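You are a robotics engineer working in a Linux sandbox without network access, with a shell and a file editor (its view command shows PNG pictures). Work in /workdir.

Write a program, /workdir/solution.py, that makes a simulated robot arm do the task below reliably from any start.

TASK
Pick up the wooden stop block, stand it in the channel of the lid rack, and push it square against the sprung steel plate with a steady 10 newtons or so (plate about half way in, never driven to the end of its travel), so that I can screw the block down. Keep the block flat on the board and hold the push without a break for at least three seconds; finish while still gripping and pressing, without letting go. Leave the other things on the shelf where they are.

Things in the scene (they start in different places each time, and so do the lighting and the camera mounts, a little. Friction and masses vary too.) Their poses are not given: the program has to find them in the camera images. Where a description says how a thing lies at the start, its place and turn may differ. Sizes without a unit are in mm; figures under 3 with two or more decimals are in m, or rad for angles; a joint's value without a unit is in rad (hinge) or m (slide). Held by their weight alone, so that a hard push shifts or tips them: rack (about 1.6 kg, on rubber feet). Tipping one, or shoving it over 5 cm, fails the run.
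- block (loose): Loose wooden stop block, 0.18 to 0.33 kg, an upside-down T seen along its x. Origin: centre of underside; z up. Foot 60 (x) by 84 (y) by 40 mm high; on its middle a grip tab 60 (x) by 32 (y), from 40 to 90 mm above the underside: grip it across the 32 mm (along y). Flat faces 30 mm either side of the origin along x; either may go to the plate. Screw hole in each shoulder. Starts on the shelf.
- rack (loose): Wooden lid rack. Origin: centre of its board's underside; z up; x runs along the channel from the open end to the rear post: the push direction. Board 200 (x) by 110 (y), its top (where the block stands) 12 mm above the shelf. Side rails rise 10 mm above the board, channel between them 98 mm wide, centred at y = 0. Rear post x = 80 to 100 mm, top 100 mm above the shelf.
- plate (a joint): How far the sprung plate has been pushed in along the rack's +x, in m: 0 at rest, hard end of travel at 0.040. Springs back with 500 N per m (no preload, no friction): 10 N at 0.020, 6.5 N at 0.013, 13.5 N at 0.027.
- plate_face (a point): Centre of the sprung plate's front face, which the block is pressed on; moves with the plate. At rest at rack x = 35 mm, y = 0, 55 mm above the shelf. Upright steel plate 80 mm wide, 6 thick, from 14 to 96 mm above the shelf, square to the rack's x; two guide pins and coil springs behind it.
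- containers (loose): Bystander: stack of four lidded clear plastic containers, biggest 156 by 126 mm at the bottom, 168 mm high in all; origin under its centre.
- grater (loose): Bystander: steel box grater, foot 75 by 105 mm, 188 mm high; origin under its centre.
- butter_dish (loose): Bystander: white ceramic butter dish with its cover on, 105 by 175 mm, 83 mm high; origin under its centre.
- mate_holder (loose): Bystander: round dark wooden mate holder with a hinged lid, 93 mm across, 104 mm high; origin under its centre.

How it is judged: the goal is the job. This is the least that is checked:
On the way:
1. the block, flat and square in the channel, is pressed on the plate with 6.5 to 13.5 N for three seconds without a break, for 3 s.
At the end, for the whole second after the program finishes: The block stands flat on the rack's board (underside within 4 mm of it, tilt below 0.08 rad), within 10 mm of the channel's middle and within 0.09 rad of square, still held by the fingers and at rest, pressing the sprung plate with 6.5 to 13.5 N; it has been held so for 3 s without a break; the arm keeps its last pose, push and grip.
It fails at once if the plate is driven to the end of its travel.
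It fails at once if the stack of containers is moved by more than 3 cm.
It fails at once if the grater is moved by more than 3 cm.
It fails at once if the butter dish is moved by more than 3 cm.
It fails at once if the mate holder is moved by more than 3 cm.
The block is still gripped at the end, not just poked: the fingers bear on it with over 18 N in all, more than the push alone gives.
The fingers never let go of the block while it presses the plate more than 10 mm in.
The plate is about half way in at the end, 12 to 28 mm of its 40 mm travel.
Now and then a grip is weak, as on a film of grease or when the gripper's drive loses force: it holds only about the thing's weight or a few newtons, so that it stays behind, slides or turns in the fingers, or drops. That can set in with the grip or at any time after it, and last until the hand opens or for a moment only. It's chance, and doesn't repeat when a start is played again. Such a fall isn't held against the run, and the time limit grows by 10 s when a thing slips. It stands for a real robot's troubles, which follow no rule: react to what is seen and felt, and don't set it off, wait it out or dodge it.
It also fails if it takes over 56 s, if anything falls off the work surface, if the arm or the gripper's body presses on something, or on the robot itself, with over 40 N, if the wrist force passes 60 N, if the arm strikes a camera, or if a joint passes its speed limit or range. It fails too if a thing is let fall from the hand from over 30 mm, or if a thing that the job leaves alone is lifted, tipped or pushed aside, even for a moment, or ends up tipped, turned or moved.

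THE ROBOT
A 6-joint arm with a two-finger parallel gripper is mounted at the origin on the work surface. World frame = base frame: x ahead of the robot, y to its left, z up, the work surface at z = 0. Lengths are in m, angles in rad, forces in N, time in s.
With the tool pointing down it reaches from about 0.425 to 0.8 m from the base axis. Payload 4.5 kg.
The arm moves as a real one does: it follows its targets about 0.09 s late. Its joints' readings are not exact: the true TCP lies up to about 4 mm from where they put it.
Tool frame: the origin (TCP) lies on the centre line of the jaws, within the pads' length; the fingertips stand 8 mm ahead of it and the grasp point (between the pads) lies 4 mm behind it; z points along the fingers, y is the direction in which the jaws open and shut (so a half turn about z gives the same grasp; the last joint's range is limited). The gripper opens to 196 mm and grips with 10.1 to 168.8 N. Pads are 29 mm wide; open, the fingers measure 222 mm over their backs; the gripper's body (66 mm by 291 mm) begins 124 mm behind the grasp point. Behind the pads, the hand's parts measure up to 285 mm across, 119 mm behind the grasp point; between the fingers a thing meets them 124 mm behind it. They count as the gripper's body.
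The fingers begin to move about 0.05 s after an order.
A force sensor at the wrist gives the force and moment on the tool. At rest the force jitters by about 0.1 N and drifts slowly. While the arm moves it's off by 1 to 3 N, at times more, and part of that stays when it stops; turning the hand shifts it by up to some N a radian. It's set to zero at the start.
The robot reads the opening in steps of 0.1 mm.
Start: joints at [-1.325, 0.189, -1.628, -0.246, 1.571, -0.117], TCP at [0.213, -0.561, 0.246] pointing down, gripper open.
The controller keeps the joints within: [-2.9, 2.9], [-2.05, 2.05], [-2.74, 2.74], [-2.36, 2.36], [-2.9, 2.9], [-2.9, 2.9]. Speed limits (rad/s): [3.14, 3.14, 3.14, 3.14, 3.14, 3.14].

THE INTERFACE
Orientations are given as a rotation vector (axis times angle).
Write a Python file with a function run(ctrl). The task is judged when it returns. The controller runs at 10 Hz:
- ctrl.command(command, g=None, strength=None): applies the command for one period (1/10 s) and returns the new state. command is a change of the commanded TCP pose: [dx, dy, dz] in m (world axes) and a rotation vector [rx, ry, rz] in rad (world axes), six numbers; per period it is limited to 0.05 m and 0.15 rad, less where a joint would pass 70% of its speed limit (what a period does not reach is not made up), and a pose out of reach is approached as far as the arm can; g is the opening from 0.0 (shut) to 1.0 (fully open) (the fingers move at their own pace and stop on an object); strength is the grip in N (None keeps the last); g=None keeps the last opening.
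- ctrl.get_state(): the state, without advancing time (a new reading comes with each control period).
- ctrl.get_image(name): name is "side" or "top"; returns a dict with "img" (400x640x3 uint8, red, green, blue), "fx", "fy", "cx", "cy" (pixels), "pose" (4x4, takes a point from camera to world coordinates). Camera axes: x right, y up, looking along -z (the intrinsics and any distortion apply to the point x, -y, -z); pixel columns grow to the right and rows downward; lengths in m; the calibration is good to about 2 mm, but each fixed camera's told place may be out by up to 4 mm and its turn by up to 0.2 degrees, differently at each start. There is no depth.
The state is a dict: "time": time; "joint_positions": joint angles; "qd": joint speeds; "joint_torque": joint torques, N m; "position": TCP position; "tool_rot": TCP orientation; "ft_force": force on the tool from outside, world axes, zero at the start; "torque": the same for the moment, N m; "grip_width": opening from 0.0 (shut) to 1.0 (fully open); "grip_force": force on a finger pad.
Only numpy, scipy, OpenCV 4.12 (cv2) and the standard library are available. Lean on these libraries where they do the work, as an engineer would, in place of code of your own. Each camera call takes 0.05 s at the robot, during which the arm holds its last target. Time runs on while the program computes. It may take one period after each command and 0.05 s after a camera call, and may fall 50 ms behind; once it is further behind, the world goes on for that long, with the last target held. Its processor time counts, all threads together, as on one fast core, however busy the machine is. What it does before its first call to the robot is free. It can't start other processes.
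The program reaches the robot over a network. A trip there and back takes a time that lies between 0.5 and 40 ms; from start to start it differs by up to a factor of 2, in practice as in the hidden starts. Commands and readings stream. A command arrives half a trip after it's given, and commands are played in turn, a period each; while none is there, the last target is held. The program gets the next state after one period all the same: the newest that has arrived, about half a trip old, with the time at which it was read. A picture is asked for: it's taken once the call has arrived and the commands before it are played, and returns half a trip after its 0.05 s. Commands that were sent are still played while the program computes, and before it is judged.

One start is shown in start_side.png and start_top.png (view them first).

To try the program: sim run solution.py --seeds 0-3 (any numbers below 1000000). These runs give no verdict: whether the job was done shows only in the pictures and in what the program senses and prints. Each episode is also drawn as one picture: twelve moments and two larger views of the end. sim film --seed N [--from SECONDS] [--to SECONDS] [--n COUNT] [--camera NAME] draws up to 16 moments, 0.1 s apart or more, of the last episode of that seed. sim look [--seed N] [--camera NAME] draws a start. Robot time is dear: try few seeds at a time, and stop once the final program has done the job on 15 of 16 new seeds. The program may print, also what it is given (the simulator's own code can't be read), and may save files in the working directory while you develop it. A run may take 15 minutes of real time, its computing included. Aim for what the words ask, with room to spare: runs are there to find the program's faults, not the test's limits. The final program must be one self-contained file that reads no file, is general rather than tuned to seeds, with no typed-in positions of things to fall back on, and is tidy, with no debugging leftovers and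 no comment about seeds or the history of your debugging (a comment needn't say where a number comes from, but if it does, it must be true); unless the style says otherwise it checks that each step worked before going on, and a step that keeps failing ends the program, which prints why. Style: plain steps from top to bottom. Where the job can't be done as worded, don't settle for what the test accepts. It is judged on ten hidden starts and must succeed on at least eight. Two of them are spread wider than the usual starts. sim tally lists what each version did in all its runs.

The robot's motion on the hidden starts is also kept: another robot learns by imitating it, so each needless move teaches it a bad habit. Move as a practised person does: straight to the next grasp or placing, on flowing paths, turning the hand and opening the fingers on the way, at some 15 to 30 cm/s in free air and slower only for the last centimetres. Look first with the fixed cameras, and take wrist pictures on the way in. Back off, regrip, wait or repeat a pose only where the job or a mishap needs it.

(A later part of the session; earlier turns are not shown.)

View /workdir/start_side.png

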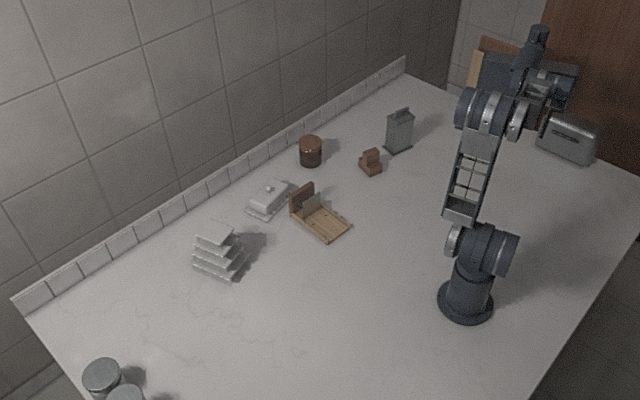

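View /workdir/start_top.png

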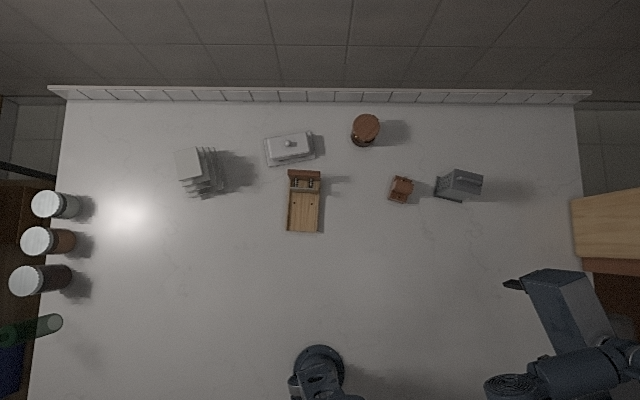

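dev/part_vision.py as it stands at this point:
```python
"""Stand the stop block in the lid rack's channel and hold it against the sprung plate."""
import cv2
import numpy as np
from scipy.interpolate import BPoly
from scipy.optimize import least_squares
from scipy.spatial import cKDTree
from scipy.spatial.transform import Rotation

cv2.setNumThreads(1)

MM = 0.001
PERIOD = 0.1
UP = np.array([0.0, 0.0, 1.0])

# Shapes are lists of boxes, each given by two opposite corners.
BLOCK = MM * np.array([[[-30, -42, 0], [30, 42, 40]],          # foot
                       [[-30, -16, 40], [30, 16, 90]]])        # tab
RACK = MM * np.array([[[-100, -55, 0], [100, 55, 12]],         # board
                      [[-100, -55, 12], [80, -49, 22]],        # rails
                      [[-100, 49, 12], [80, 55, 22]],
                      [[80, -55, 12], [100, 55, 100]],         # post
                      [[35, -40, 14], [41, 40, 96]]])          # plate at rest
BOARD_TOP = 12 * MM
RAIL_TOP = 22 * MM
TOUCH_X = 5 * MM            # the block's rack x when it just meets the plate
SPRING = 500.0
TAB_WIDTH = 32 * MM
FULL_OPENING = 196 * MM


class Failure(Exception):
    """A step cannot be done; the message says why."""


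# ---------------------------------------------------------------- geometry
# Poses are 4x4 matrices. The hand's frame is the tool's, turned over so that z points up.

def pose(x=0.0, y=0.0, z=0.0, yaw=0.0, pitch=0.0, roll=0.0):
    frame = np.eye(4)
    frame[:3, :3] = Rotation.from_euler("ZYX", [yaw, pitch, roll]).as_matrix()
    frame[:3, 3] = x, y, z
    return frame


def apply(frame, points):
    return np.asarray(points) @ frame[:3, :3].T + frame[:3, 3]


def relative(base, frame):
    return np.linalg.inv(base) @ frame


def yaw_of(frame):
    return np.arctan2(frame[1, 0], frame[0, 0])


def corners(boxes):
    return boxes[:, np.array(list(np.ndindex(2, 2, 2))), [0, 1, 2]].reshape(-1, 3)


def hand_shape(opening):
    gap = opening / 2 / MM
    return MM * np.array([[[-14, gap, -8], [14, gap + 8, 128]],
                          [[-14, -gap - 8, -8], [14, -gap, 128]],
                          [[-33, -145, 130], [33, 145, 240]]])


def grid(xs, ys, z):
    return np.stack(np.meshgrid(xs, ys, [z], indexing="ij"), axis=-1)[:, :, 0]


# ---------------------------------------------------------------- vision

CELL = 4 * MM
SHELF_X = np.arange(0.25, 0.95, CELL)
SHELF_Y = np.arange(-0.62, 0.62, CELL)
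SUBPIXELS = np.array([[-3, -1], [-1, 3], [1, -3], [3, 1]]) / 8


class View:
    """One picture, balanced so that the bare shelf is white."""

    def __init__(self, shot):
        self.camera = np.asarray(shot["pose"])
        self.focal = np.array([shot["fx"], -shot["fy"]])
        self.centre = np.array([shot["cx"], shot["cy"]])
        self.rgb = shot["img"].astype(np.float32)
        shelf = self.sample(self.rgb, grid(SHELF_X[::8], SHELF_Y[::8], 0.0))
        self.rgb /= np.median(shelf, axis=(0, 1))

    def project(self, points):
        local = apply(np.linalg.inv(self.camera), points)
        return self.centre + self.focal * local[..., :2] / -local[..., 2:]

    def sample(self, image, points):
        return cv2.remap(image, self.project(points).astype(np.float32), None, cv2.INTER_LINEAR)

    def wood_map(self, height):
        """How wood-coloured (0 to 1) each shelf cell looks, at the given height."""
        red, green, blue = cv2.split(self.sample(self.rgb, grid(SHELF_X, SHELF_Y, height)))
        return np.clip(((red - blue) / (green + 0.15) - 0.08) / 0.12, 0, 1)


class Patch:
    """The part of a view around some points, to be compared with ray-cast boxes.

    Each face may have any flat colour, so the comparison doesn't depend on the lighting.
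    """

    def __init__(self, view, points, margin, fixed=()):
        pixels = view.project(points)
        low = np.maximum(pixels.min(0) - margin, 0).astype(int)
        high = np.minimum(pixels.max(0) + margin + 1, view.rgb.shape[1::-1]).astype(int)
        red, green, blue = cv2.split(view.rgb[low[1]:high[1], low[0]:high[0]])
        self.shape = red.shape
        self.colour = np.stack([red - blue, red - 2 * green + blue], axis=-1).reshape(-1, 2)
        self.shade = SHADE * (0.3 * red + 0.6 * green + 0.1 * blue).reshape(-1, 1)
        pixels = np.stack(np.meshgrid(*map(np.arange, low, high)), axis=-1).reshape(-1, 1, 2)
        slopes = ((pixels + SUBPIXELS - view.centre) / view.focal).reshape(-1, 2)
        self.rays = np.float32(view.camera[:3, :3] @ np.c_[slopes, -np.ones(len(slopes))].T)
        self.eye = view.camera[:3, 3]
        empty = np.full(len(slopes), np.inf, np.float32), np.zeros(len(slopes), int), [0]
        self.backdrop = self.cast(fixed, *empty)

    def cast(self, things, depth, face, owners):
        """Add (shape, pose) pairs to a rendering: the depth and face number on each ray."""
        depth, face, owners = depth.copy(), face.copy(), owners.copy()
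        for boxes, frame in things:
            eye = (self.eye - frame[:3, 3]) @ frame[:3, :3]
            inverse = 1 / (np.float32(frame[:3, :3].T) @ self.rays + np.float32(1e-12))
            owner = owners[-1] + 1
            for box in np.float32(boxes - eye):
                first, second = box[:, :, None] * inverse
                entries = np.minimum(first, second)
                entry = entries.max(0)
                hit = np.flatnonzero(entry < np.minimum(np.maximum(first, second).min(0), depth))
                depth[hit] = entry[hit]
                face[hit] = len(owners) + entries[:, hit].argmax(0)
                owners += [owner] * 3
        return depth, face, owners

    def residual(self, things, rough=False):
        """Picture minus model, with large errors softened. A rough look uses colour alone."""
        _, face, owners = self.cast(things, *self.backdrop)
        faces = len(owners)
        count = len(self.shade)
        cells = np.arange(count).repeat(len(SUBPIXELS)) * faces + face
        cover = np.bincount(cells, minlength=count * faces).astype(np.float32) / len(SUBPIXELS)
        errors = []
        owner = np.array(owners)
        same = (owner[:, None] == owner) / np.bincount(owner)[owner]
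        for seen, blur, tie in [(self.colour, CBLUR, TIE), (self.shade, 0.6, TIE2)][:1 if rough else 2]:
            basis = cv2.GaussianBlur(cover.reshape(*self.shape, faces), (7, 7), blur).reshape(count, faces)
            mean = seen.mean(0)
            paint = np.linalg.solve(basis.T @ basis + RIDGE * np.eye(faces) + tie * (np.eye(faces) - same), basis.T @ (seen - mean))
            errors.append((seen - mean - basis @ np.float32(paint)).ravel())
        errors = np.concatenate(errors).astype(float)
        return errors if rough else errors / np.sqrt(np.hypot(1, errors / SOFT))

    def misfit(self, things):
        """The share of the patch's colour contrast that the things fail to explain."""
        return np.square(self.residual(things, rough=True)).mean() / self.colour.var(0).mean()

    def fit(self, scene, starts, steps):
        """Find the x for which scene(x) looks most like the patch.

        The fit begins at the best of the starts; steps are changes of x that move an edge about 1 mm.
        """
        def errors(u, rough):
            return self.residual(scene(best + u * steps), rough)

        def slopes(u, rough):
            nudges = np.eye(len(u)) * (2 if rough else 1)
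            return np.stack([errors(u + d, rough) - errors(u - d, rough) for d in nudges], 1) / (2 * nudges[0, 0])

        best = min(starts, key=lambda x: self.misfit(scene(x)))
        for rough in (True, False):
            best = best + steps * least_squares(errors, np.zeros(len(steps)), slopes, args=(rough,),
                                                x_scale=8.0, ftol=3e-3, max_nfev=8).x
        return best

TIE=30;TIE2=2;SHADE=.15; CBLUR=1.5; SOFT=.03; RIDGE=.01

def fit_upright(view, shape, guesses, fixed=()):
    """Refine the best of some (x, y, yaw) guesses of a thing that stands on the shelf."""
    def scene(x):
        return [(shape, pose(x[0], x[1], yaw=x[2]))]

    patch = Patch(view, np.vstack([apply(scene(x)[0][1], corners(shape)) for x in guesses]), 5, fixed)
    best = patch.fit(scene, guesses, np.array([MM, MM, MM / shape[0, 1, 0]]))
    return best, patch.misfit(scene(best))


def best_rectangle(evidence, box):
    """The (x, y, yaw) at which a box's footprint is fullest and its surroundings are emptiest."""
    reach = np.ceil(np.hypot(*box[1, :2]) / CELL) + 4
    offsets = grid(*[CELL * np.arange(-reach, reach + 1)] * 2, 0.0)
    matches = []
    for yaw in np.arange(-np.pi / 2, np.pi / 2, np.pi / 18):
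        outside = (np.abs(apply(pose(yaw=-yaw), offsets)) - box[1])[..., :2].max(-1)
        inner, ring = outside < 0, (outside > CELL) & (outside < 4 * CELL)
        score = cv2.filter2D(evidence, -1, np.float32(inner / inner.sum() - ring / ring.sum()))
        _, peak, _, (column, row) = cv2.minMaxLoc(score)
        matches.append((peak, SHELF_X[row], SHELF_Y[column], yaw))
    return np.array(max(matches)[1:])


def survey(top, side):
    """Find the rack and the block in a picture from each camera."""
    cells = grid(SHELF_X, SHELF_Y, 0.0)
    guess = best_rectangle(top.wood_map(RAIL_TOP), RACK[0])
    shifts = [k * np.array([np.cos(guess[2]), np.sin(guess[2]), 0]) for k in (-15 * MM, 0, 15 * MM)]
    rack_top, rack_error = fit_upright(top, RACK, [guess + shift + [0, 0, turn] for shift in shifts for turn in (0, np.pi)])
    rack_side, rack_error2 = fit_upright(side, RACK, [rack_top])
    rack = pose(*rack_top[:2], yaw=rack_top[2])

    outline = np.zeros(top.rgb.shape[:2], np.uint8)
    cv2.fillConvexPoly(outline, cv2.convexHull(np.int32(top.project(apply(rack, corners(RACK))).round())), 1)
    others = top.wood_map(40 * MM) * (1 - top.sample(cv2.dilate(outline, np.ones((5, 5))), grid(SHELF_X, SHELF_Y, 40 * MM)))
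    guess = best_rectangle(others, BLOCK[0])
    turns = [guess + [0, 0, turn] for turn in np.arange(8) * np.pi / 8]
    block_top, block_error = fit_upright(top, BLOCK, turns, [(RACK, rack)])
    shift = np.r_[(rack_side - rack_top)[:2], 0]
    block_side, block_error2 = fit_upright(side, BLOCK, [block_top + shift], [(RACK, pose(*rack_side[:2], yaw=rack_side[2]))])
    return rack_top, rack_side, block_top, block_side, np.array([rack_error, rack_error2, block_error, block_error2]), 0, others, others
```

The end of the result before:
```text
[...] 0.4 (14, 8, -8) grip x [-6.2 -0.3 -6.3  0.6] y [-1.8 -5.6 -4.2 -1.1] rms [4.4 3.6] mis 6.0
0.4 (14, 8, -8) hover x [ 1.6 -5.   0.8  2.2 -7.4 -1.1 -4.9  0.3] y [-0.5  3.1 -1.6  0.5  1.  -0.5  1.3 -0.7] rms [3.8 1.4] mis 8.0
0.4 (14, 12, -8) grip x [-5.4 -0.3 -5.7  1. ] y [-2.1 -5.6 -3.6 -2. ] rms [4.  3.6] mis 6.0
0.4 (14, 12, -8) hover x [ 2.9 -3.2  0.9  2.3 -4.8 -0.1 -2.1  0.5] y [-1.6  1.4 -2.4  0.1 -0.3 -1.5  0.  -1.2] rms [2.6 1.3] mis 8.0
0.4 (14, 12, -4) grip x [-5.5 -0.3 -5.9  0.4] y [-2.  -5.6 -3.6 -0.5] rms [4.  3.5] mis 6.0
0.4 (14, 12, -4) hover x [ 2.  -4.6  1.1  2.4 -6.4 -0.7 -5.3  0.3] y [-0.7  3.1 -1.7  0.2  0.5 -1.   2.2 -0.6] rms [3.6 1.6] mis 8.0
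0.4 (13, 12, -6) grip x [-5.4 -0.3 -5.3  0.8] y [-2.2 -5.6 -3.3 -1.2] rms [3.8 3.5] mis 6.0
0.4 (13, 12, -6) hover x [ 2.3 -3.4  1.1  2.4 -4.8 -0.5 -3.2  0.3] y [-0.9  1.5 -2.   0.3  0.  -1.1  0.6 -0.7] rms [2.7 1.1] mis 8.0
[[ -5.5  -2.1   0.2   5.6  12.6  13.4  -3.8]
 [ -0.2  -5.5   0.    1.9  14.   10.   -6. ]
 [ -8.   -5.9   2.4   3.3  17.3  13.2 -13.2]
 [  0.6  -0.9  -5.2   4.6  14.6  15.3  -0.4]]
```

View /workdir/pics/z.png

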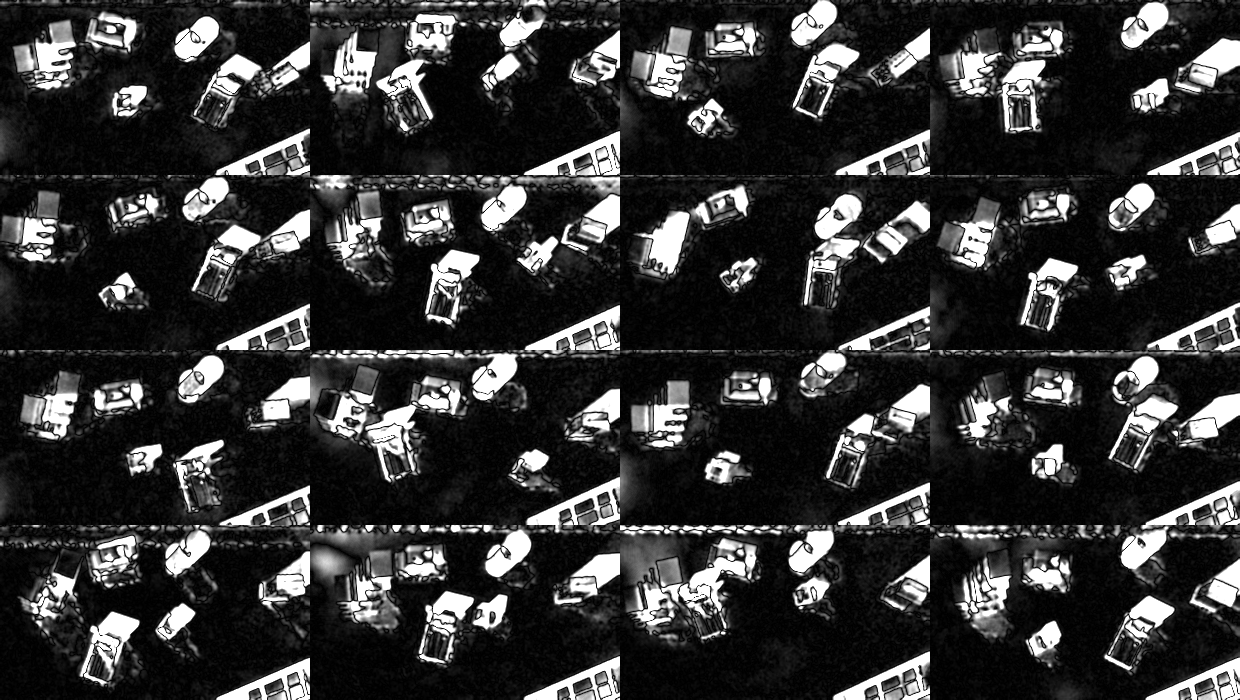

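```bash
cd /workdir; cat > solution.py <<'E'
"""Stand the stop block in the lid rack's channel and hold it against the sprung plate.

The steps are in run(), at the bottom. Things are found by matching ray-cast box models to the
pictures; the board and the plate are found by touch.
"""
import cv2
import numpy as np
from scipy.interpolate import BPoly
from scipy.optimize import least_squares
from scipy.spatial import cKDTree
from scipy.spatial.transform import Rotation

cv2.setNumThreads(1)

MM = 0.001
PERIOD = 0.1
UP = np.array([0.0, 0.0, 1.0])

# A shape is a list of boxes, each given by two opposite corners.
BLOCK = MM * np.array([[[-30, -42, 0], [30, 42, 40]],          # foot
                       [[-30, -16, 40], [30, 16, 90]]])        # tab
RACK = MM * np.array([[[-100, -55, 0], [100, 55, 12]],         # board
                      [[-100, -55, 12], [80, -49, 22]],        # rails
                      [[-100, 49, 12], [80, 55, 22]],
                      [[80, -55, 12], [100, 55, 100]],         # post
                      [[35, -40, 14], [41, 40, 96]]])          # plate at rest
BOARD_TOP = 12 * MM
RAIL_HEIGHT = 10 * MM
SPRING = 500.0              # N/m
FULL_OPENING = 196 * MM

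GRIP_HEIGHT = 73 * MM       # high on the tab, so that the gripper's body stays above the grater
OPENING = 70 * MM
CARRY_HEIGHT = 48 * MM      # a block that slides down in the fingers still clears the rails
TRAVEL_HEIGHT = 250 * MM    # the fingertips clear everything on the shelf
PLACE_X = -22 * MM          # where the block is set down, along the channel
TOUCH_X = 5 * MM            # where it meets the plate
STROKE = 21 * MM            # the hand's travel from there: 10 N, and a little for the rack's give
CARRY_GRIP = 20.0           # N; light, so that the pads yield if the block lands early
PUSH_GRIP = 80.0            # N
HOLD_DOWN = 25.0            # N on the board; without it the rack slides away at about 5 N
HOLD_TIME = 3.5
ATTEMPTS = 5


class Failure(Exception):
    """The job cannot go on."""


class Mishap(Exception):
    """A step went wrong in a way that a fresh grip can mend."""


# ------------------------------------------------------------------ geometry
# Poses are 4x4 matrices. The hand's frame is the tool's, turned over so that z points up.

def pose(x=0.0, y=0.0, z=0.0, yaw=0.0, pitch=0.0, roll=0.0):
    frame = np.eye(4)
    frame[:3, :3] = Rotation.from_euler("ZYX", [yaw, pitch, roll]).as_matrix()
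    frame[:3, 3] = x, y, z
    return frame


def apply(frame, points):
    return np.asarray(points) @ frame[:3, :3].T + frame[:3, 3]


def place_in(base, frame):
    """The origin of a frame in the coordinates of another."""
    return apply(np.linalg.inv(base), frame[:3, 3])


def yaw_of(frame):
    return np.arctan2(frame[1, 0], frame[0, 0])


def turn_between(start, end):
    return Rotation.from_matrix(end[:3, :3] @ start[:3, :3].T).as_rotvec()


def corners(boxes, frame):
    return apply(frame, boxes[:, np.array(list(np.ndindex(2, 2, 2))), [0, 1, 2]].reshape(-1, 3))


def grid(xs, ys, z=0.0):
    return np.stack(np.meshgrid(xs, ys, [z], indexing="ij"), axis=-1)[:, :, 0]


def bezier(*points):
    spacing = (1 - np.cos(np.linspace(0, np.pi, 200))) / 2
    return BPoly(np.array(points)[:, None], [0, 1])(spacing)


def lengths_along(path):
    return np.r_[0, np.cumsum(np.linalg.norm(np.diff(path, axis=0), axis=1))]


# ------------------------------------------------------------------ the arm

class Arm:
    def __init__(self, ctrl):
        self.ctrl = ctrl
        self.state = ctrl.get_state()
        self.target = self.hand

    @property
    def hand(self):
        frame = pose(*self.state["position"])
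        frame[:3, :3] = Rotation.from_rotvec(self.state["tool_rot"]).as_matrix() * [1, -1, -1]
        return frame

    @property
    def force(self):
        return np.asarray(self.state["ft_force"])

    @property
    def torque(self):
        return np.asarray(self.state["torque"])

    @property
    def opening(self):
        return self.state["grip_width"] * FULL_OPENING

    @property
    def holding(self):
        return 27 * MM < self.opening < 38 * MM

    @property
    def shape(self):
        gap = self.opening / 2 / MM
        return MM * np.array([[[-13.5, gap, -7], [13.5, gap + 12, 128]],       # fingers
                              [[-13.5, -gap - 12, -7], [13.5, -gap, 128]],
                              [[-33, -145, 134], [33, 145, 240]]])             # body

    def step(self, target, opening=None, strength=None):
        """Command a pose of the hand for one period."""
        change = np.r_[target[:3, 3] - self.target[:3, 3], turn_between(self.target, target)]
        fraction = None if opening is None else opening / FULL_OPENING
        self.state = self.ctrl.command(change, g=fraction, strength=strength)
        self.target = target

    def shift(self, change, **grip):
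        self.step(pose(*change) @ self.target, **grip)

    def wait(self, periods, **grip):
        for _ in range(periods):
            self.step(self.target, **grip)

    def plan(self, path, goal):
        """Poses, one per period, that flow along a path while the hand turns to face as goal does."""
        along = lengths_along(path)
        middle = (along[1:] + along[:-1]) / 2
        speed = np.minimum(0.28, np.sqrt(np.minimum(1.0 * middle, 0.7 * (along[-1] - middle)) + 1e-9))
        times = np.r_[0, np.cumsum(np.diff(along) / speed)]
        turn = turn_between(self.target, goal)
        periods = int(max(times[-1], np.linalg.norm(turn) / 0.6) / PERIOD) + 1
        poses = []
        for progress in np.arange(1, periods + 1) / periods:
            frame = pose(*[np.interp(progress * times[-1], times, axis) for axis in path.T])
            share = np.clip((progress - 0.1) / 0.7, 0, 1)
            turned = Rotation.from_rotvec(turn * share ** 2 * (3 - 2 * share))
            frame[:3, :3] = turned.as_matrix() @ self.target[:3, :3]
            poses.append(frame)
        return poses

    def move(self, goal, via=(), **grip):
        for frame in self.plan(bezier(self.target[:3, 3], *via, goal[:3, 3]), goal):
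            self.step(frame, **grip)


# ------------------------------------------------------------------ matching models to pictures

CELL = 4 * MM
SHELF_X = np.arange(0.25, 0.92, CELL)
SHELF_Y = np.arange(-0.62, 0.62, CELL)
SUBPIXELS = np.array([[-3, -1], [-1, 3], [1, -3], [3, 1]]) / 8


class View:
    """One picture, balanced so that the bare shelf is white."""

    def __init__(self, shot, correction):
        self.camera = pose(*correction) @ np.asarray(shot["pose"])
        self.focal = np.array([shot["fx"], -shot["fy"]])
        self.centre = np.array([shot["cx"], shot["cy"]])
        self.rgb = shot["img"].astype(np.float32)
        self.rgb /= np.median(self.on_shelf(self.rgb)[::8, ::8], axis=(0, 1))

    def project(self, points):
        local = apply(np.linalg.inv(self.camera), points)
        return self.centre + self.focal * local[..., :2] / -local[..., 2:]

    def on_shelf(self, image, height=0.0):
        """An image of this view, redrawn as a map of the level at that height."""
        pixels = np.float32(self.project(grid(SHELF_X, SHELF_Y, height)))
        return cv2.remap(image, pixels, None, cv2.INTER_LINEAR)

    def wood_map(self, height):
        red, green, blue = cv2.split(self.on_shelf(self.rgb, height))
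        return np.clip(((red - blue) / (green + 0.15) - 0.08) / 0.12, 0, 1)

    def hidden_by(self, shape, frame, height=0.0):
        """A map of the cells at that height which a thing covers in this view."""
        outline = np.zeros(self.rgb.shape[:2], np.uint8)
        cv2.fillConvexPoly(outline, cv2.convexHull(np.int32(self.project(corners(shape, frame)).round())), 1)
        return self.on_shelf(cv2.dilate(outline, np.ones((7, 7))), height) > 0


class Patch:
    """The part of a view around some points, for comparison with (shape, pose) pairs.

    Each face takes the flat colour that suits it best, so the lighting needn't be known.
    """

    def __init__(self, view, points, fixed=()):
        pixels = view.project(points)
        low = np.maximum(pixels.min(0) - 6, 0).astype(int)
        high = np.minimum(pixels.max(0) + 7, view.rgb.shape[1::-1]).astype(int)
        red, green, blue = cv2.split(view.rgb[low[1]:high[1], low[0]:high[0]])
        self.size = red.shape
        self.colour = np.stack([red - blue, red - 2 * green + blue], axis=-1).reshape(-1, 2)
        self.shade = (0.1 * red + 0.2 * green + 0.04 * blue).reshape(-1, 1)
        pixels = np.stack(np.meshgrid(*map(np.arange, low, high)), axis=-1).reshape(-1, 1, 2)
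        slopes = ((pixels + SUBPIXELS - view.centre) / view.focal).reshape(-1, 2)
        self.rays = np.float32(view.camera[:3, :3] @ np.c_[slopes, -np.ones(len(slopes))].T)
        self.eye = view.camera[:3, 3]
        self.backdrop = self.cast(fixed, np.full(len(slopes), np.inf, np.float32), np.zeros(len(slopes), int), [0])

    def cast(self, things, depth, face, owners):
        """Add things to a rendering: each ray's depth and face, and the thing each face belongs to."""
        depth, face, owners = depth.copy(), face.copy(), owners.copy()
        for boxes, frame in things:
            owner = owners[-1] + 1
            inverse = 1 / (np.float32(frame[:3, :3].T) @ self.rays + np.float32(1e-12))
            for box in np.float32(boxes - apply(np.linalg.inv(frame), self.eye)):
                first, second = box[:, :, None] * inverse
                entries = np.minimum(first, second)
                entry = entries.max(0)
                hit = np.flatnonzero(entry < np.minimum(np.maximum(first, second).min(0), depth))
                depth[hit] = entry[hit]
                face[hit] = len(owners) + entries[:, hit].argmax(0)
                owners += [owner] * 3
        return depth, face, owners

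    def residual(self, things, rough):
        """Picture minus model. A rough comparison uses colour alone, which shadows hardly change."""
        _, face, owners = self.cast(things, *self.backdrop)
        count, faces, owners = len(self.shade), len(owners), np.array(owners)
        slots = np.arange(count).repeat(len(SUBPIXELS)) * faces + face
        cover = np.float32(np.bincount(slots, minlength=count * faces)).reshape(*self.size, faces) / len(SUBPIXELS)
        # Faces of one thing are drawn towards one colour, or a thin one could pass for the shelf.
        spread = np.eye(faces) - (owners[:, None] == owners) / np.bincount(owners)[owners]
        errors = []
        for seen, blur, tie in [(self.colour, 1.5, 30), (self.shade, 0.6, 2)][:1 if rough else 2]:
            basis = cv2.GaussianBlur(cover, (7, 7), blur).reshape(count, faces)
            seen = seen - seen.mean(0)
            paint = np.linalg.solve(basis.T @ basis + tie * spread + 0.01 * np.eye(faces), basis.T @ seen)
            errors.append((seen - basis @ np.float32(paint)).ravel())
        errors = np.concatenate(errors).astype(float)
        return errors if rough else errors / np.sqrt(np.hypot(1, errors / 0.03))


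def misfit(patches, things):
    return sum(np.square(patch.residual(things, rough=True)).sum() for patch in patches)


def fit(patches, scene, guesses, steps):
    """Find the x for which scene(x) looks most like the patches, starting at the best guess.

    The steps are changes of x that move an edge by about 1 mm; a step of zero keeps that entry.
    """
    moves = np.diag(steps)[np.flatnonzero(steps)]

    def errors(u, rough):
        things = scene(best + u @ moves)
        return np.concatenate([patch.residual(things, rough) for patch in patches])

    def slopes(u, rough):
        size = 2 if rough else 1
        return np.stack([errors(u + d, rough) - errors(u - d, rough) for d in size * np.eye(len(u))], 1) / (2 * size)

    best = min(guesses, key=lambda x: misfit(patches, scene(x)))
    for rough in (True, False):
        found = least_squares(errors, np.zeros(len(moves)), slopes, args=(rough,), x_scale=8.0, ftol=3e-3, max_nfev=8)
        best = best + found.x @ moves
    return best


def locate(views, shape, guesses, fixed=(), upright=True):
    """Refine the best of some guesses, given as the arguments of pose(), of where a thing is.

    Also returns the share of the colour around it that it leaves unexplained: 0 is a perfect match.
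    """
    def scene(x):
        return [(shape, pose(*x))]

    def patches(around):
        points = np.vstack([corners(shape, pose(*x)) for x in around])
        return [Patch(view, points, fixed) for view in views]

    guesses = [np.r_[guess, np.zeros(6 - len(guess))] for guess in guesses]
    wide = patches(guesses)
    start = min(guesses, key=lambda x: misfit(wide, scene(x)))
    turn, tilt = MM / shape[0, 1, 0], 0 if upright else 1
    best = fit(patches([start]), scene, [start], np.array([MM, MM, tilt * MM, turn, tilt * turn, tilt * turn]))
    close = patches([best])
    return best, misfit(close, scene(best)) / misfit(close, [])


def best_rectangle(evidence, box):
    """The (x, y, 0, yaw) at which a box's footprint is fullest on a map, and its surroundings emptiest."""
    reach = np.ceil(np.hypot(*box[1, :2]) / CELL) + 4
    offsets = grid(*[CELL * np.arange(-reach, reach + 1)] * 2)
    matches = []
    for yaw in np.arange(-np.pi / 2, np.pi / 2, np.pi / 18):
        outside = (np.abs(apply(pose(yaw=-yaw), offsets)) - box[1])[..., :2].max(-1)
        inner, ring = outside < 0, (outside > CELL) & (outside < 4 * CELL)
        score = cv2.filter2D(evidence, -1, np.float32(inner / inner.sum() - ring / ring.sum()))
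        _, peak, _, (column, row) = cv2.minMaxLoc(score)
        matches.append((peak, SHELF_X[row], SHELF_Y[column], 0.0, yaw))
    return np.array(max(matches)[1:])


# ------------------------------------------------------------------ looking

class Scene:
    """Where things are, in the arm's own coordinates, and how far out each camera is from those."""

    def __init__(self, ctrl):
        self.ctrl = ctrl
        self.correction = {"top": np.zeros(3), "side": np.zeros(3)}
        self.rack = self.block = self.obstacles = None

    def look(self, name):
        return View(self.ctrl.get_image(name), self.correction[name])

    def correct(self, change):
        """Take it that the cameras saw everything short of its place by this much."""
        self.rack = pose(*change) @ self.rack
        self.correction = {name: old + change for name, old in self.correction.items()}

    @property
    def block_in_channel(self):
        x, y, _ = place_in(self.rack, self.block)
        askew = abs(np.sin(yaw_of(self.block) - yaw_of(self.rack)))
        return -75 * MM < x < 30 * MM and abs(y) < 16 * MM and askew < 0.3


def survey(scene):
    """Find the rack, the block and the other things, with the arm still out of the way."""
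    top, side = scene.look("top"), scene.look("side")

    guess = best_rectangle(top.wood_map(BOARD_TOP + RAIL_HEIGHT), RACK[0])
    guesses = [np.r_[apply(pose(*guess), [slide * MM, 0, 0]), guess[3] + turn]
               for slide in (-15, 0, 15) for turn in (0, np.pi)]
    from_top, top_error = locate([top], RACK, guesses)
    from_side, side_error = locate([side], RACK, [from_top])
    if max(top_error, side_error) > 0.6:
        raise Failure("the rack can't be made out in the pictures")
    rack = 0.65 * from_top + 0.35 * from_side
    scene.rack = pose(*rack)
    for name, view, seen in (("top", top, from_top), ("side", side, from_side)):
        scene.correction[name] = (rack - seen)[:3]
        view.camera = pose(*scene.correction[name]) @ view.camera

    # Try the most block-like patches of wood in turn: one of them is the mate holder.
    wood = top.wood_map(40 * MM) * ~top.hidden_by(RACK, scene.rack, 40 * MM)
    for _ in range(3):
        guess = best_rectangle(wood, BLOCK[0])
        guesses = [guess + [0, 0, 0, turn] for turn in np.arange(8) * np.pi / 8]
        block, error = locate([top, side], BLOCK, guesses, [(RACK, scene.rack)])
        if error < 0.25:
            break
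        wood *= ~top.hidden_by(BLOCK, pose(*guess), 40 * MM)
    else:
        raise Failure("the block can't be made out in the pictures")
    scene.block = pose(*block)

    # The bare shelf and its shadows look the same from both cameras; whatever stands on it doesn't.
    first, second = (np.log(cv2.GaussianBlur(view.on_shelf(view.rgb).mean(2), (0, 0), 1) + 0.05)
                     for view in (top, side))
    difference = np.uint8(np.clip(128 + 200 * (first - second), 0, 255))
    raised = np.uint8(cv2.absdiff(difference, cv2.medianBlur(difference, 61)) > 25)
    for view in (top, side):
        raised[view.hidden_by(RACK, scene.rack) | view.hidden_by(BLOCK, scene.block)] = 0
    scene.obstacles = grid(SHELF_X, SHELF_Y)[cv2.morphologyEx(raised, cv2.MORPH_OPEN, np.ones((3, 3))) > 0]


def sight_hand(arm, scene, grip_height):
    """See the hand and the rack in one picture, which cancels the errors of camera and arm.

    Returns how far ahead of the pads' middle the block is held.
    """
    hand, shape = arm.hand, arm.shape

    def things(x):
        seen = pose(x[0], x[1]) @ hand
        return [(shape, seen), (BLOCK, seen @ pose(x[2], 0, x[3], pitch=x[4]) @ pose(z=-grip_height))]

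    points = np.vstack([corners(BLOCK, hand @ pose(z=-grip_height)), apply(hand, 40 * MM * UP)])
    patches = [Patch(scene.look("side"), points, [(RACK, scene.rack)])]
    guesses = [np.array([x, y, 0, 0, 0]) * MM for x in (-7, 0, 7) for y in (-7, 0, 7)]
    best = fit(patches, things, guesses, np.array([MM, MM, MM, 0, 0]))
    slid = [np.r_[best[:3], drop * MM, pitch] for drop in (-8, -16) for pitch in (-0.3, 0, 0.3)]
    if min(misfit(patches, things(x)) for x in slid) < 0.8 * misfit(patches, things(best)):
        best = fit(patches, things, slid, np.array([MM, MM, MM, MM, 0.02]))
    scene.correct(np.array([-best[0], -best[1], 0]))
    return best[2]


def track_rack(arm, scene, view):
    """Follow the rack by its open half, which the hand doesn't hide. Returns how far it has gone along its x."""
    old = scene.rack
    points = corners(MM * np.array([[[-100, -55, 0], [0, 55, 22]]]), old)
    patches = [Patch(view, points, [(arm.shape, arm.hand), (BLOCK, scene.block)])]
    guesses = [np.array([x * MM, 0, 0]) for x in (0, 6, 12)]
    x, y, yaw = fit(patches, lambda x: [(RACK, old @ pose(x[0], x[1], yaw=x[2]))], guesses, np.array([MM, MM, 0.01]))
    scene.rack = old @ pose(x, y, yaw=yaw)
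    return x


def find_block_again(arm, scene):
    """Find the block near where it was last held: from the side, or else by making way for both cameras."""
    def guesses(reach, turns):
        offsets = np.arange(-reach, reach + 1, 12) * MM
        for x, y, _ in apply(scene.block, grid(offsets, offsets)).reshape(-1, 3):
            on_rack = np.all(np.abs(place_in(scene.rack, pose(x, y))) < RACK[0, 1])
            for turn in turns:
                yield x, y, BOARD_TOP * on_rack, yaw_of(scene.block) + turn

    side = scene.look("side")
    fixed = [(RACK, scene.rack), (arm.shape, arm.hand)]
    if scene.block_in_channel:
        nearby = [(*apply(scene.rack, [x * MM, 0, BOARD_TOP]), yaw_of(scene.rack)) for x in range(-70, 10, 5)]
    else:
        nearby = guesses(36, (-0.3, 0, 0.3))
    block, error = locate([side], BLOCK, nearby, fixed)
    if error > (0.7 if scene.block_in_channel else 0.3):
        above = np.r_[arm.target[:2, 3], TRAVEL_HEIGHT]
        arm.move(pose(yaw=-0.65) @ pose(*above, yaw_of(arm.target)), via=[above, above])
        top, side = scene.look("top"), scene.look("side")
        wider = guesses(60, np.arange(4) * np.pi / 4)
        block, error = locate([top, side], BLOCK, wider, [(RACK, scene.rack)], upright=False)
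        if error > 0.7 or pose(*block)[2, 2] < 0.8:
            raise Failure("the block fell, and can't be found standing up")
    scene.block = pose(*block)
    track_rack(arm, scene, side)


# ------------------------------------------------------------------ the steps

def grasp_pose(arm, scene):
    if scene.block_in_channel:
        return scene.rack @ pose(place_in(scene.rack, scene.block)[0], 0, BOARD_TOP + GRIP_HEIGHT)
    # Of the two ways round, take the one with less turning that the last joint can reach.
    x, y, z = apply(scene.block, GRIP_HEIGHT * UP)
    yaws = [yaw for yaw in yaw_of(scene.block) + np.pi * np.arange(-2, 3) if abs(np.arctan2(y, x) - yaw) < 2.5]
    return pose(x, y, z, min(yaws, key=lambda yaw: abs(yaw - yaw_of(arm.target)) + 1.2 * abs(yaw - yaw_of(scene.rack))))


def pick(arm, scene):
    """Grip the tab. Returns the TCP's height above the block's underside."""
    goal = grasp_pose(arm, scene)
    start, end = arm.target[:3, 3], goal[:3, 3]
    via = []
    if np.linalg.norm((start - end)[:2]) > 25 * MM or abs(place_in(goal, arm.target)[1]) > 10 * MM:
        height = max(start[2], end[2] + 60 * MM)
        middle = (start + end)[:2] / 2
        middle *= max(1, min(np.hypot(*start[:2]), np.hypot(*end[:2])) / np.hypot(*middle))     # round the base
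        via = [np.r_[middle, height], np.r_[end[:2], height], end + 0.6 * (height - end[2]) * UP]
        if start[2] < end[2] + 40 * MM:
            via = [np.r_[start[:2], height]] * 2 + via
    arm.move(goal, via, opening=OPENING)

    for _ in range(10):
        before = arm.opening
        arm.wait(1, opening=0.0, strength=CARRY_GRIP)
        if arm.state["grip_force"] > 1 and arm.opening < min(before + MM, 33 * MM):
            break
    if not arm.holding:
        raise Mishap(f"the fingers closed to {arm.opening / MM:.0f} mm, not on the tab")
    return arm.hand[2, 3] - end[2] + GRIP_HEIGHT


def carry_path(start, end, scene):
    """The straightest low curve that keeps the block clear of everything, or else an arc over it all."""
    plate_and_post = apply(scene.rack, grid(np.arange(35, 101, 5) * MM, np.arange(-55, 56, 5) * MM)).reshape(-1, 3)
    obstacles = cKDTree(np.vstack([scene.obstacles, plate_and_post])[:, :2])

    def room(points):
        return min(obstacles.query(points[:, :2])[0].min(), np.hypot(*points.T[:2]).min() - 0.33)

    middle = (start + end) / 2
    inward = np.r_[-middle[:2] / np.hypot(*middle[:2]), 0]
    bows = sorted(np.arange(-0.12, 0.3, 0.02), key=abs)
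    curves = [bezier(start, middle + bow * inward, end) for bow in bows]
    wanted = min(70 * MM, room(np.array([start, end])) - 2 * MM)
    path = max(curves, key=lambda curve: min(room(curve), wanted))
    height = max(end[2], start[2] + CARRY_HEIGHT - BOARD_TOP)
    if room(path) < wanted - 15 * MM:
        path, height = curves[0], TRAVEL_HEIGHT + 30 * MM

    # Rise and sink along quarter ellipses.
    along = lengths_along(path[:, :2])
    span = min(50 * MM, along[-1] / 2)
    rise, sink = (np.sqrt(1 - (1 - np.minimum(run / span, 1)) ** 2) for run in (along, along[-1] - along))
    path[:, 2] = height - (height - start[2]) * (1 - rise) - (height - end[2]) * (1 - sink)
    return path


def carry(arm, scene, grip_height):
    """Bring the block over the channel, square to the rack."""
    goal = scene.rack @ pose(PLACE_X, 0, CARRY_HEIGHT + grip_height)
    for frame in arm.plan(carry_path(arm.target[:3, 3], goal[:3, 3], scene), goal) + [goal]:
        motion = frame[:3, 3] - arm.target[:3, 3]
        arm.step(frame)
        if not arm.holding:
            for share in (0.6, 0.2):
                arm.shift(share * motion, opening=OPENING)
            raise Mishap("the block slipped out of the fingers")
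        scene.block = arm.hand @ pose(z=-grip_height)


def descend(arm, scene, x, level, deepest):
    """Sink to the channel's middle at x, slowing towards the level where the board should be felt.

    Returns how far above that level the block was stopped, and to which side of its middle.
    """
    force, torque = arm.force, arm.torque
    goal = scene.rack @ pose(x, 0, level)
    speed = 0.0
    while (load := arm.force - force)[2] < 4:
        gap = arm.target[2, 3] - level
        if gap < -deepest or not arm.holding:
            raise Mishap("the block slipped while it was set down")
        speed = min(speed + 0.03, np.clip(3.5 * gap, 0.008, 0.07))
        frame = goal.copy()
        frame[:3, 3] = np.r_[0.55 * arm.target[:2, 3] + 0.45 * goal[:2, 3], level + gap - speed * PERIOD]
        arm.step(frame)
    arm.shift(max(0, arm.hand[2, 3] - 2 * MM - arm.target[2, 3]) * UP)
    lever = -0.27 * UP          # from the sensor to the block's underside
    side = np.sign((arm.torque - torque - np.cross(lever, arm.force - force)) @ scene.rack[:3, 0])
    return arm.hand[2, 3] - level, side


def set_down(arm, scene, grip_height):
    """Line the block up with the channel and stand it on the board."""
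    ahead = sight_hand(arm, scene, grip_height)
    x, level = PLACE_X - ahead, BOARD_TOP + grip_height
    scene.block = scene.rack @ pose(PLACE_X, 0, BOARD_TOP)
    early, side = descend(arm, scene, x, level, 4 * MM)
    if abs(early - RAIL_HEIGHT) < 1.5 * MM:
        print("The block met a rail; moving over.")
        scene.correct(-side * 7 * MM * scene.rack[:3, 1])
        arm.move(scene.rack @ pose(x, 0, level + RAIL_HEIGHT + 3 * MM), via=[arm.target[:3, 3] + 8 * MM * UP])
        arm.wait(1)
        early, _ = descend(arm, scene, x, level, 4 * MM)
    if abs(early) > 1.5 * MM:
        raise Mishap(f"the block has shifted in the fingers: it landed {early / MM:+.1f} mm from its level")
    if abs(ahead) > 11 * MM:
        raise Mishap("the block is held too near one end of its tab")


class Press:
    """Moves the hand along the channel while it bears down on the board, and notices slips."""

    def __init__(self, arm, rack, free_force):
        self.arm, self.rack, self.free_force = arm, rack, free_force
        self.level = arm.hand[2, 3]

    def feel(self):
        """The hand's place along the channel, its push along it, and its push on the board."""
        load = self.arm.force - self.free_force
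        return place_in(self.rack, self.arm.hand)[0], -load @ self.rack[:3, 0], load[2]

    def advance(self, distance):
        lift = np.clip((self.feel()[2] - HOLD_DOWN) * 0.04 * MM, -0.6 * MM, 0.6 * MM)
        self.arm.shift(distance * self.rack[:3, 0] + lift * UP, strength=PUSH_GRIP)
        if self.arm.hand[2, 3] < self.level - 1.2 * MM or not self.arm.holding:
            raise Mishap("the block slipped while it was pressed")


def plate_contact(samples):
    """Where the hand was when the block met the plate: from there, the spring adds to the board's friction."""
    x, push, down = np.array(samples).T
    candidates = np.arange(x[0], x[-1] + MM, 0.25 * MM)
    friction = push - SPRING * np.maximum(x - candidates[:, None], 0)
    errors = friction - np.outer(friction @ down / (down @ down), down)
    return candidates[np.square(errors).sum(1).argmin()]


def push(arm, scene, press):
    """Slide the block up to the plate and drive the plate half way in. Returns the hand's place at contact."""
    press.advance(0.0)
    press.advance(1.5 * MM)
    press.advance(2.5 * MM)
    samples = []
    while True:
        press.advance(2.5 * MM)
        samples.append(press.feel())
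        contact, x = plate_contact(samples), samples[-1][0]
        if x - contact > 6 * MM and len(samples) > 4:
            break
        if x > TOUCH_X + 25 * MM:
            raise Mishap("the plate was not felt where it should be")
    # The rack's feet can barely hold 10 N plus the block's friction, but its inertia can, for one brisk stroke.
    give = 1.5 * MM             # of the arm, under this load
    press.advance(contact + STROKE + give - place_in(press.rack, arm.target)[0])
    for _ in range(3):
        press.advance(0.0)
    return contact


def hold(arm, scene, press, contact):
    """Check how far the plate is in, and keep it there."""
    x, _, _ = press.feel()
    scene.block = press.rack @ pose(TOUCH_X + x - contact, 0, BOARD_TOP)
    slide = track_rack(arm, scene, scene.look("side"))
    depth = x - contact - slide
    if not 15 * MM < depth < 25 * MM:
        raise Mishap(f"the plate is {depth / MM:.0f} mm in, and the rack slid {slide / MM:.0f} mm")
    for _ in range(round(HOLD_TIME / PERIOD)):
        press.advance(0.0)
        if press.feel()[2] < HOLD_DOWN / 2:
            raise Mishap("the grip gave way during the hold")
    print(f"Holding: plate {depth / MM:.1f} mm in ({SPRING * depth:.1f} N); the rack slid {slide / MM:.1f} mm.")


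def let_go(arm, scene):
    """Take any load off the board and the plate, then open the fingers."""
    if arm.holding and scene.block_in_channel:
        x, y, z = place_in(scene.rack, arm.hand)
        arm.shift(max(0, z - arm.target[2, 3]) * UP)
        if x > PLACE_X + 12 * MM:
            arm.move(scene.rack @ pose(PLACE_X + 5 * MM, y, z))
    arm.wait(4, opening=OPENING)


def run(ctrl):
    arm, scene = Arm(ctrl), Scene(ctrl)
    try:
        survey(scene)
        for _ in range(ATTEMPTS):
            try:
                grip_height = pick(arm, scene)
                if scene.block_in_channel:
                    arm.wait(1)
                    free_force = unloaded
                    descend(arm, scene, place_in(scene.rack, arm.target)[0], arm.target[2, 3], RAIL_HEIGHT + 2 * MM)
                else:
                    carry(arm, scene, grip_height)
                    free_force = arm.force
                    set_down(arm, scene, grip_height)
                press = Press(arm, scene.rack, free_force)
                contact = push(arm, scene, press)
                hold(arm, scene, press, contact)
                return
            except Mishap as mishap:
                print(f"Regripping: {mishap}.")
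                let_go(arm, scene)
                unloaded = arm.force
                find_block_again(arm, scene)
        raise Failure(f"no success in {ATTEMPTS} attempts")
    except Failure as failure:
        print(f"Stopped: {failure}.")
E
cat > dev/wrap.py <<'E'

# ---- dev logging
import pickle as _pk, sys as _sys, traceback as _tb
_run=run; _locate=locate; _fit=fit; FAULT=globals().get('FAULT')
def locate(views,shape,*a,**k):
    b,e=_locate(views,shape,*a,**k); print('  locate',len(views),len(shape),np.round(b,3),'err %.2f'%e); return b,e
def fit(p,s,g,st):
    b=_fit(p,s,g,st)
    if len(st)!=6: print('  fit',np.round(b*1e3,1))
    return b
class _C:
    def __init__(s,c): s.c=c; s.log=[]; s.shots=[]; s.n={}
    def get_state(s): return s.c.get_state()
    def tags(s):
        f=_sys._getframe(2); n=[]
        while f: n.append(f); f=f.f_back
        i=[x.f_code is _run.__code__ for x in n].index(True); return n[i-1].f_code.co_name,n[i].f_locals
    def command(s,d,g=None,strength=None):
        tag,L=s.tags(); s.n[tag]=s.n.get(tag,0)+1
        if FAULT: d,g,strength=FAULT(tag,s.n[tag],L,d,g,strength)
        r=s.c.command(d,g=g,strength=strength); s.log.append(dict(r,tag=tag,d=d,rack=L['scene'].rack)); return r
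    def get_image(s,n):
        tag,L=s.tags(); r=s.c.get_image(n); sc=L['scene']
        s.shots.append(dict(name=n,shot=r,tag=tag,state=L['arm'].state,rack=sc.rack,block=sc.block,corr=dict(sc.correction),gh=L.get('grip_height'))); return r
def run(ctrl):
    c=_C(ctrl)
    try: _run(c)
    except Exception as e: print(_tb.format_exc()[-600:])
    finally:
        key=int(abs(c.shots[0]['shot']['pose'][0,3])*1e9%100000)
        end={n:ctrl.get_image(n) for n in ('top','side')}
        _pk.dump((c.log,c.shots,end),open('/workdir/data/r_%d.pk'%key,'wb')); print('  KEY',key)
E
cat > dev/go.sh <<'E'
#!/bin/bash
# usage: go.sh seeds [faultfile]
cd /workdir; cat solution.py $2 dev/wrap.py > dev/logged.py; sim run dev/logged.py --seeds $1 | tee dev/last.log | grep -v -e printed
python3 - <<'P'
import re,os
for blk in re.split(r'(?m)^(?=seed \d+:)',open('/workdir/dev/last.log').read()):
    m=re.match(r'seed (\d+):.*?KEY (\d+)',blk,re.S)
    if m: os.rename(f'/workdir/data/r_{m[2]}.pk',f'/workdir/data/run{m[1]}.pk')
P
E
cat > dev/show.py <<'E'
import pickle,sys,numpy as np
np.set_printoptions(precision=1,suppress=True,linewidth=200,floatmode='fixed')
log,shots,end=pickle.load(open(f'/workdir/data/run{sys.argv[1]}.pk','rb'))
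for s in log:
    if len(sys.argv)<3 or s['tag'] in sys.argv[2:]:
        R=s['rack']; print('%.2f'%s['time'],s['tag'],(s['position']-R[:3,3])@R[:3,:3]*1e3,s['d'][:3]@R[:3,:3]*1e3,s['ft_force']@R[:3,:3],'%.1f %.0f'%(s['grip_width']*196,s['grip_force']))
E
cat > dev/t12.py <<'E'
import sys,pickle,time; sys.path.insert(0,'/workdir')
import solution as S; from solution import *
L=S.locate; errs=[]
def loc(*a,**k):
    r=L(*a,**k); errs.append(round(r[1],2)); return r
S.locate=loc; T=[]
class C:
    def __init__(s,d): s.d=d
    def get_image(s,n): return s.d[n][0]
    def get_state(s): return s.d['state']
for s in range(16):
    c=C(pickle.load(open(f'/workdir/data/s{s}.pkl','rb'))); sc=Scene(c); errs.clear(); t=time.process_time(); survey(sc); t=time.process_time()-t
    a=Arm(c); g=grasp_pose(a,sc); t1=time.process_time(); p=carry_path(g[:3,3],apply(sc.rack,[PLACE_X,0,.121]),sc); a.plan(p,g); t1=time.process_time()-t1
    print(s,errs,'%.2f %.3f'%(t,t1),np.round(sc.block[:2,3],3),round(yaw_of(g),2),p[:,2].max().round(3))
    v=sc.look('top'); im=np.clip(v.on_shelf(v.rgb)[...,::-1]*170,0,255).astype(np.uint8)
    for pts,col in ((sc.obstacles,(0,0,255)),(p,(0,255,0))): im[((pts[:,0]-.25)/CELL).round().astype(int),((pts[:,1]+.62)/CELL).round().astype(int)]=col
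    T.append(im[::-1,::-1])
cv2.imwrite('/workdir/pics/z.png',np.vstack([np.hstack(T[i*4:i*4+4]) for i in range(4)]))
E
chmod +x dev/go.sh; OPENBLAS_NUM_THREADS=1 python3 dev/t12.py
```

View /workdir/pics/z.png

```text
0 [np.float64(0.06), np.float64(0.03), np.float64(0.03)] 0.45 0.010 [0.523 0.125] -1.59 0.121
1 [np.float64(0.08), np.float64(0.08), np.float64(0.03)] 0.40 0.008 [ 0.636 -0.118] 0.69 0.121
2 [np.float64(0.07), np.float64(0.03), np.float64(0.04)] 0.42 0.008 [0.464 0.284] 0.82 0.121
3 [np.float64(0.09), np.float64(0.04), np.float64(0.03)] 0.38 0.007 [ 0.538 -0.23 ] 0.12 0.121
4 [np.float64(0.07), np.float64(0.04), np.float64(0.05)] 0.43 0.009 [0.465 0.163] 0.57 0.121
5 [np.float64(0.13), np.float64(0.05), np.float64(0.04)] 0.37 0.007 [ 0.602 -0.258] -0.67 0.121
6 [np.float64(0.1), np.float64(0.14), np.float64(0.02)] 0.40 0.007 [0.526 0.163] -0.92 0.121
7 [np.float64(0.09), np.float64(0.02), np.float64(0.03)] 0.41 0.006 [ 0.54  -0.131] -1.2 0.121
8 [np.float64(0.1), np.float64(0.08), np.float64(0.02)] 0.34 0.006 [0.49  0.067] -1.36 0.121
9 [np.float64(0.12), np.float64(0.12), np.float64(0.03)] 0.37 0.009 [ 0.459 -0.215] 1.05 0.121
10 [np.float64(0.07), np.float64(0.04), np.float64(0.04)] 0.39 0.007 [0.465 0.226] -1.88 0.121
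11 [np.float64(0.06), np.float64(0.03), np.float64(0.06)] 0.41 0.009 [0.483 0.16 ] -0.0 0.121
12 [np.float64(0.13), np.float64(0.05), np.float64(0.02)] 0.40 0.006 [ 0.541 -0.055] -2.19 0.121
13 [np.float64(0.11), np.float64(0.25), np.float64(0.05)] 0.38 0.005 [ 0.568 -0.078] -0.17 0.121
14 [np.float64(0.11), np.float64(0.09), np.float64(0.04)] 0.44 0.008 [ 0.659 -0.12 ] 0.26 0.121
15 [np.float64(0.1), np.float64(0.04), np.float64(0.04)] 0.45 0.007 [0.471 0.175] 0.41 0.121
```

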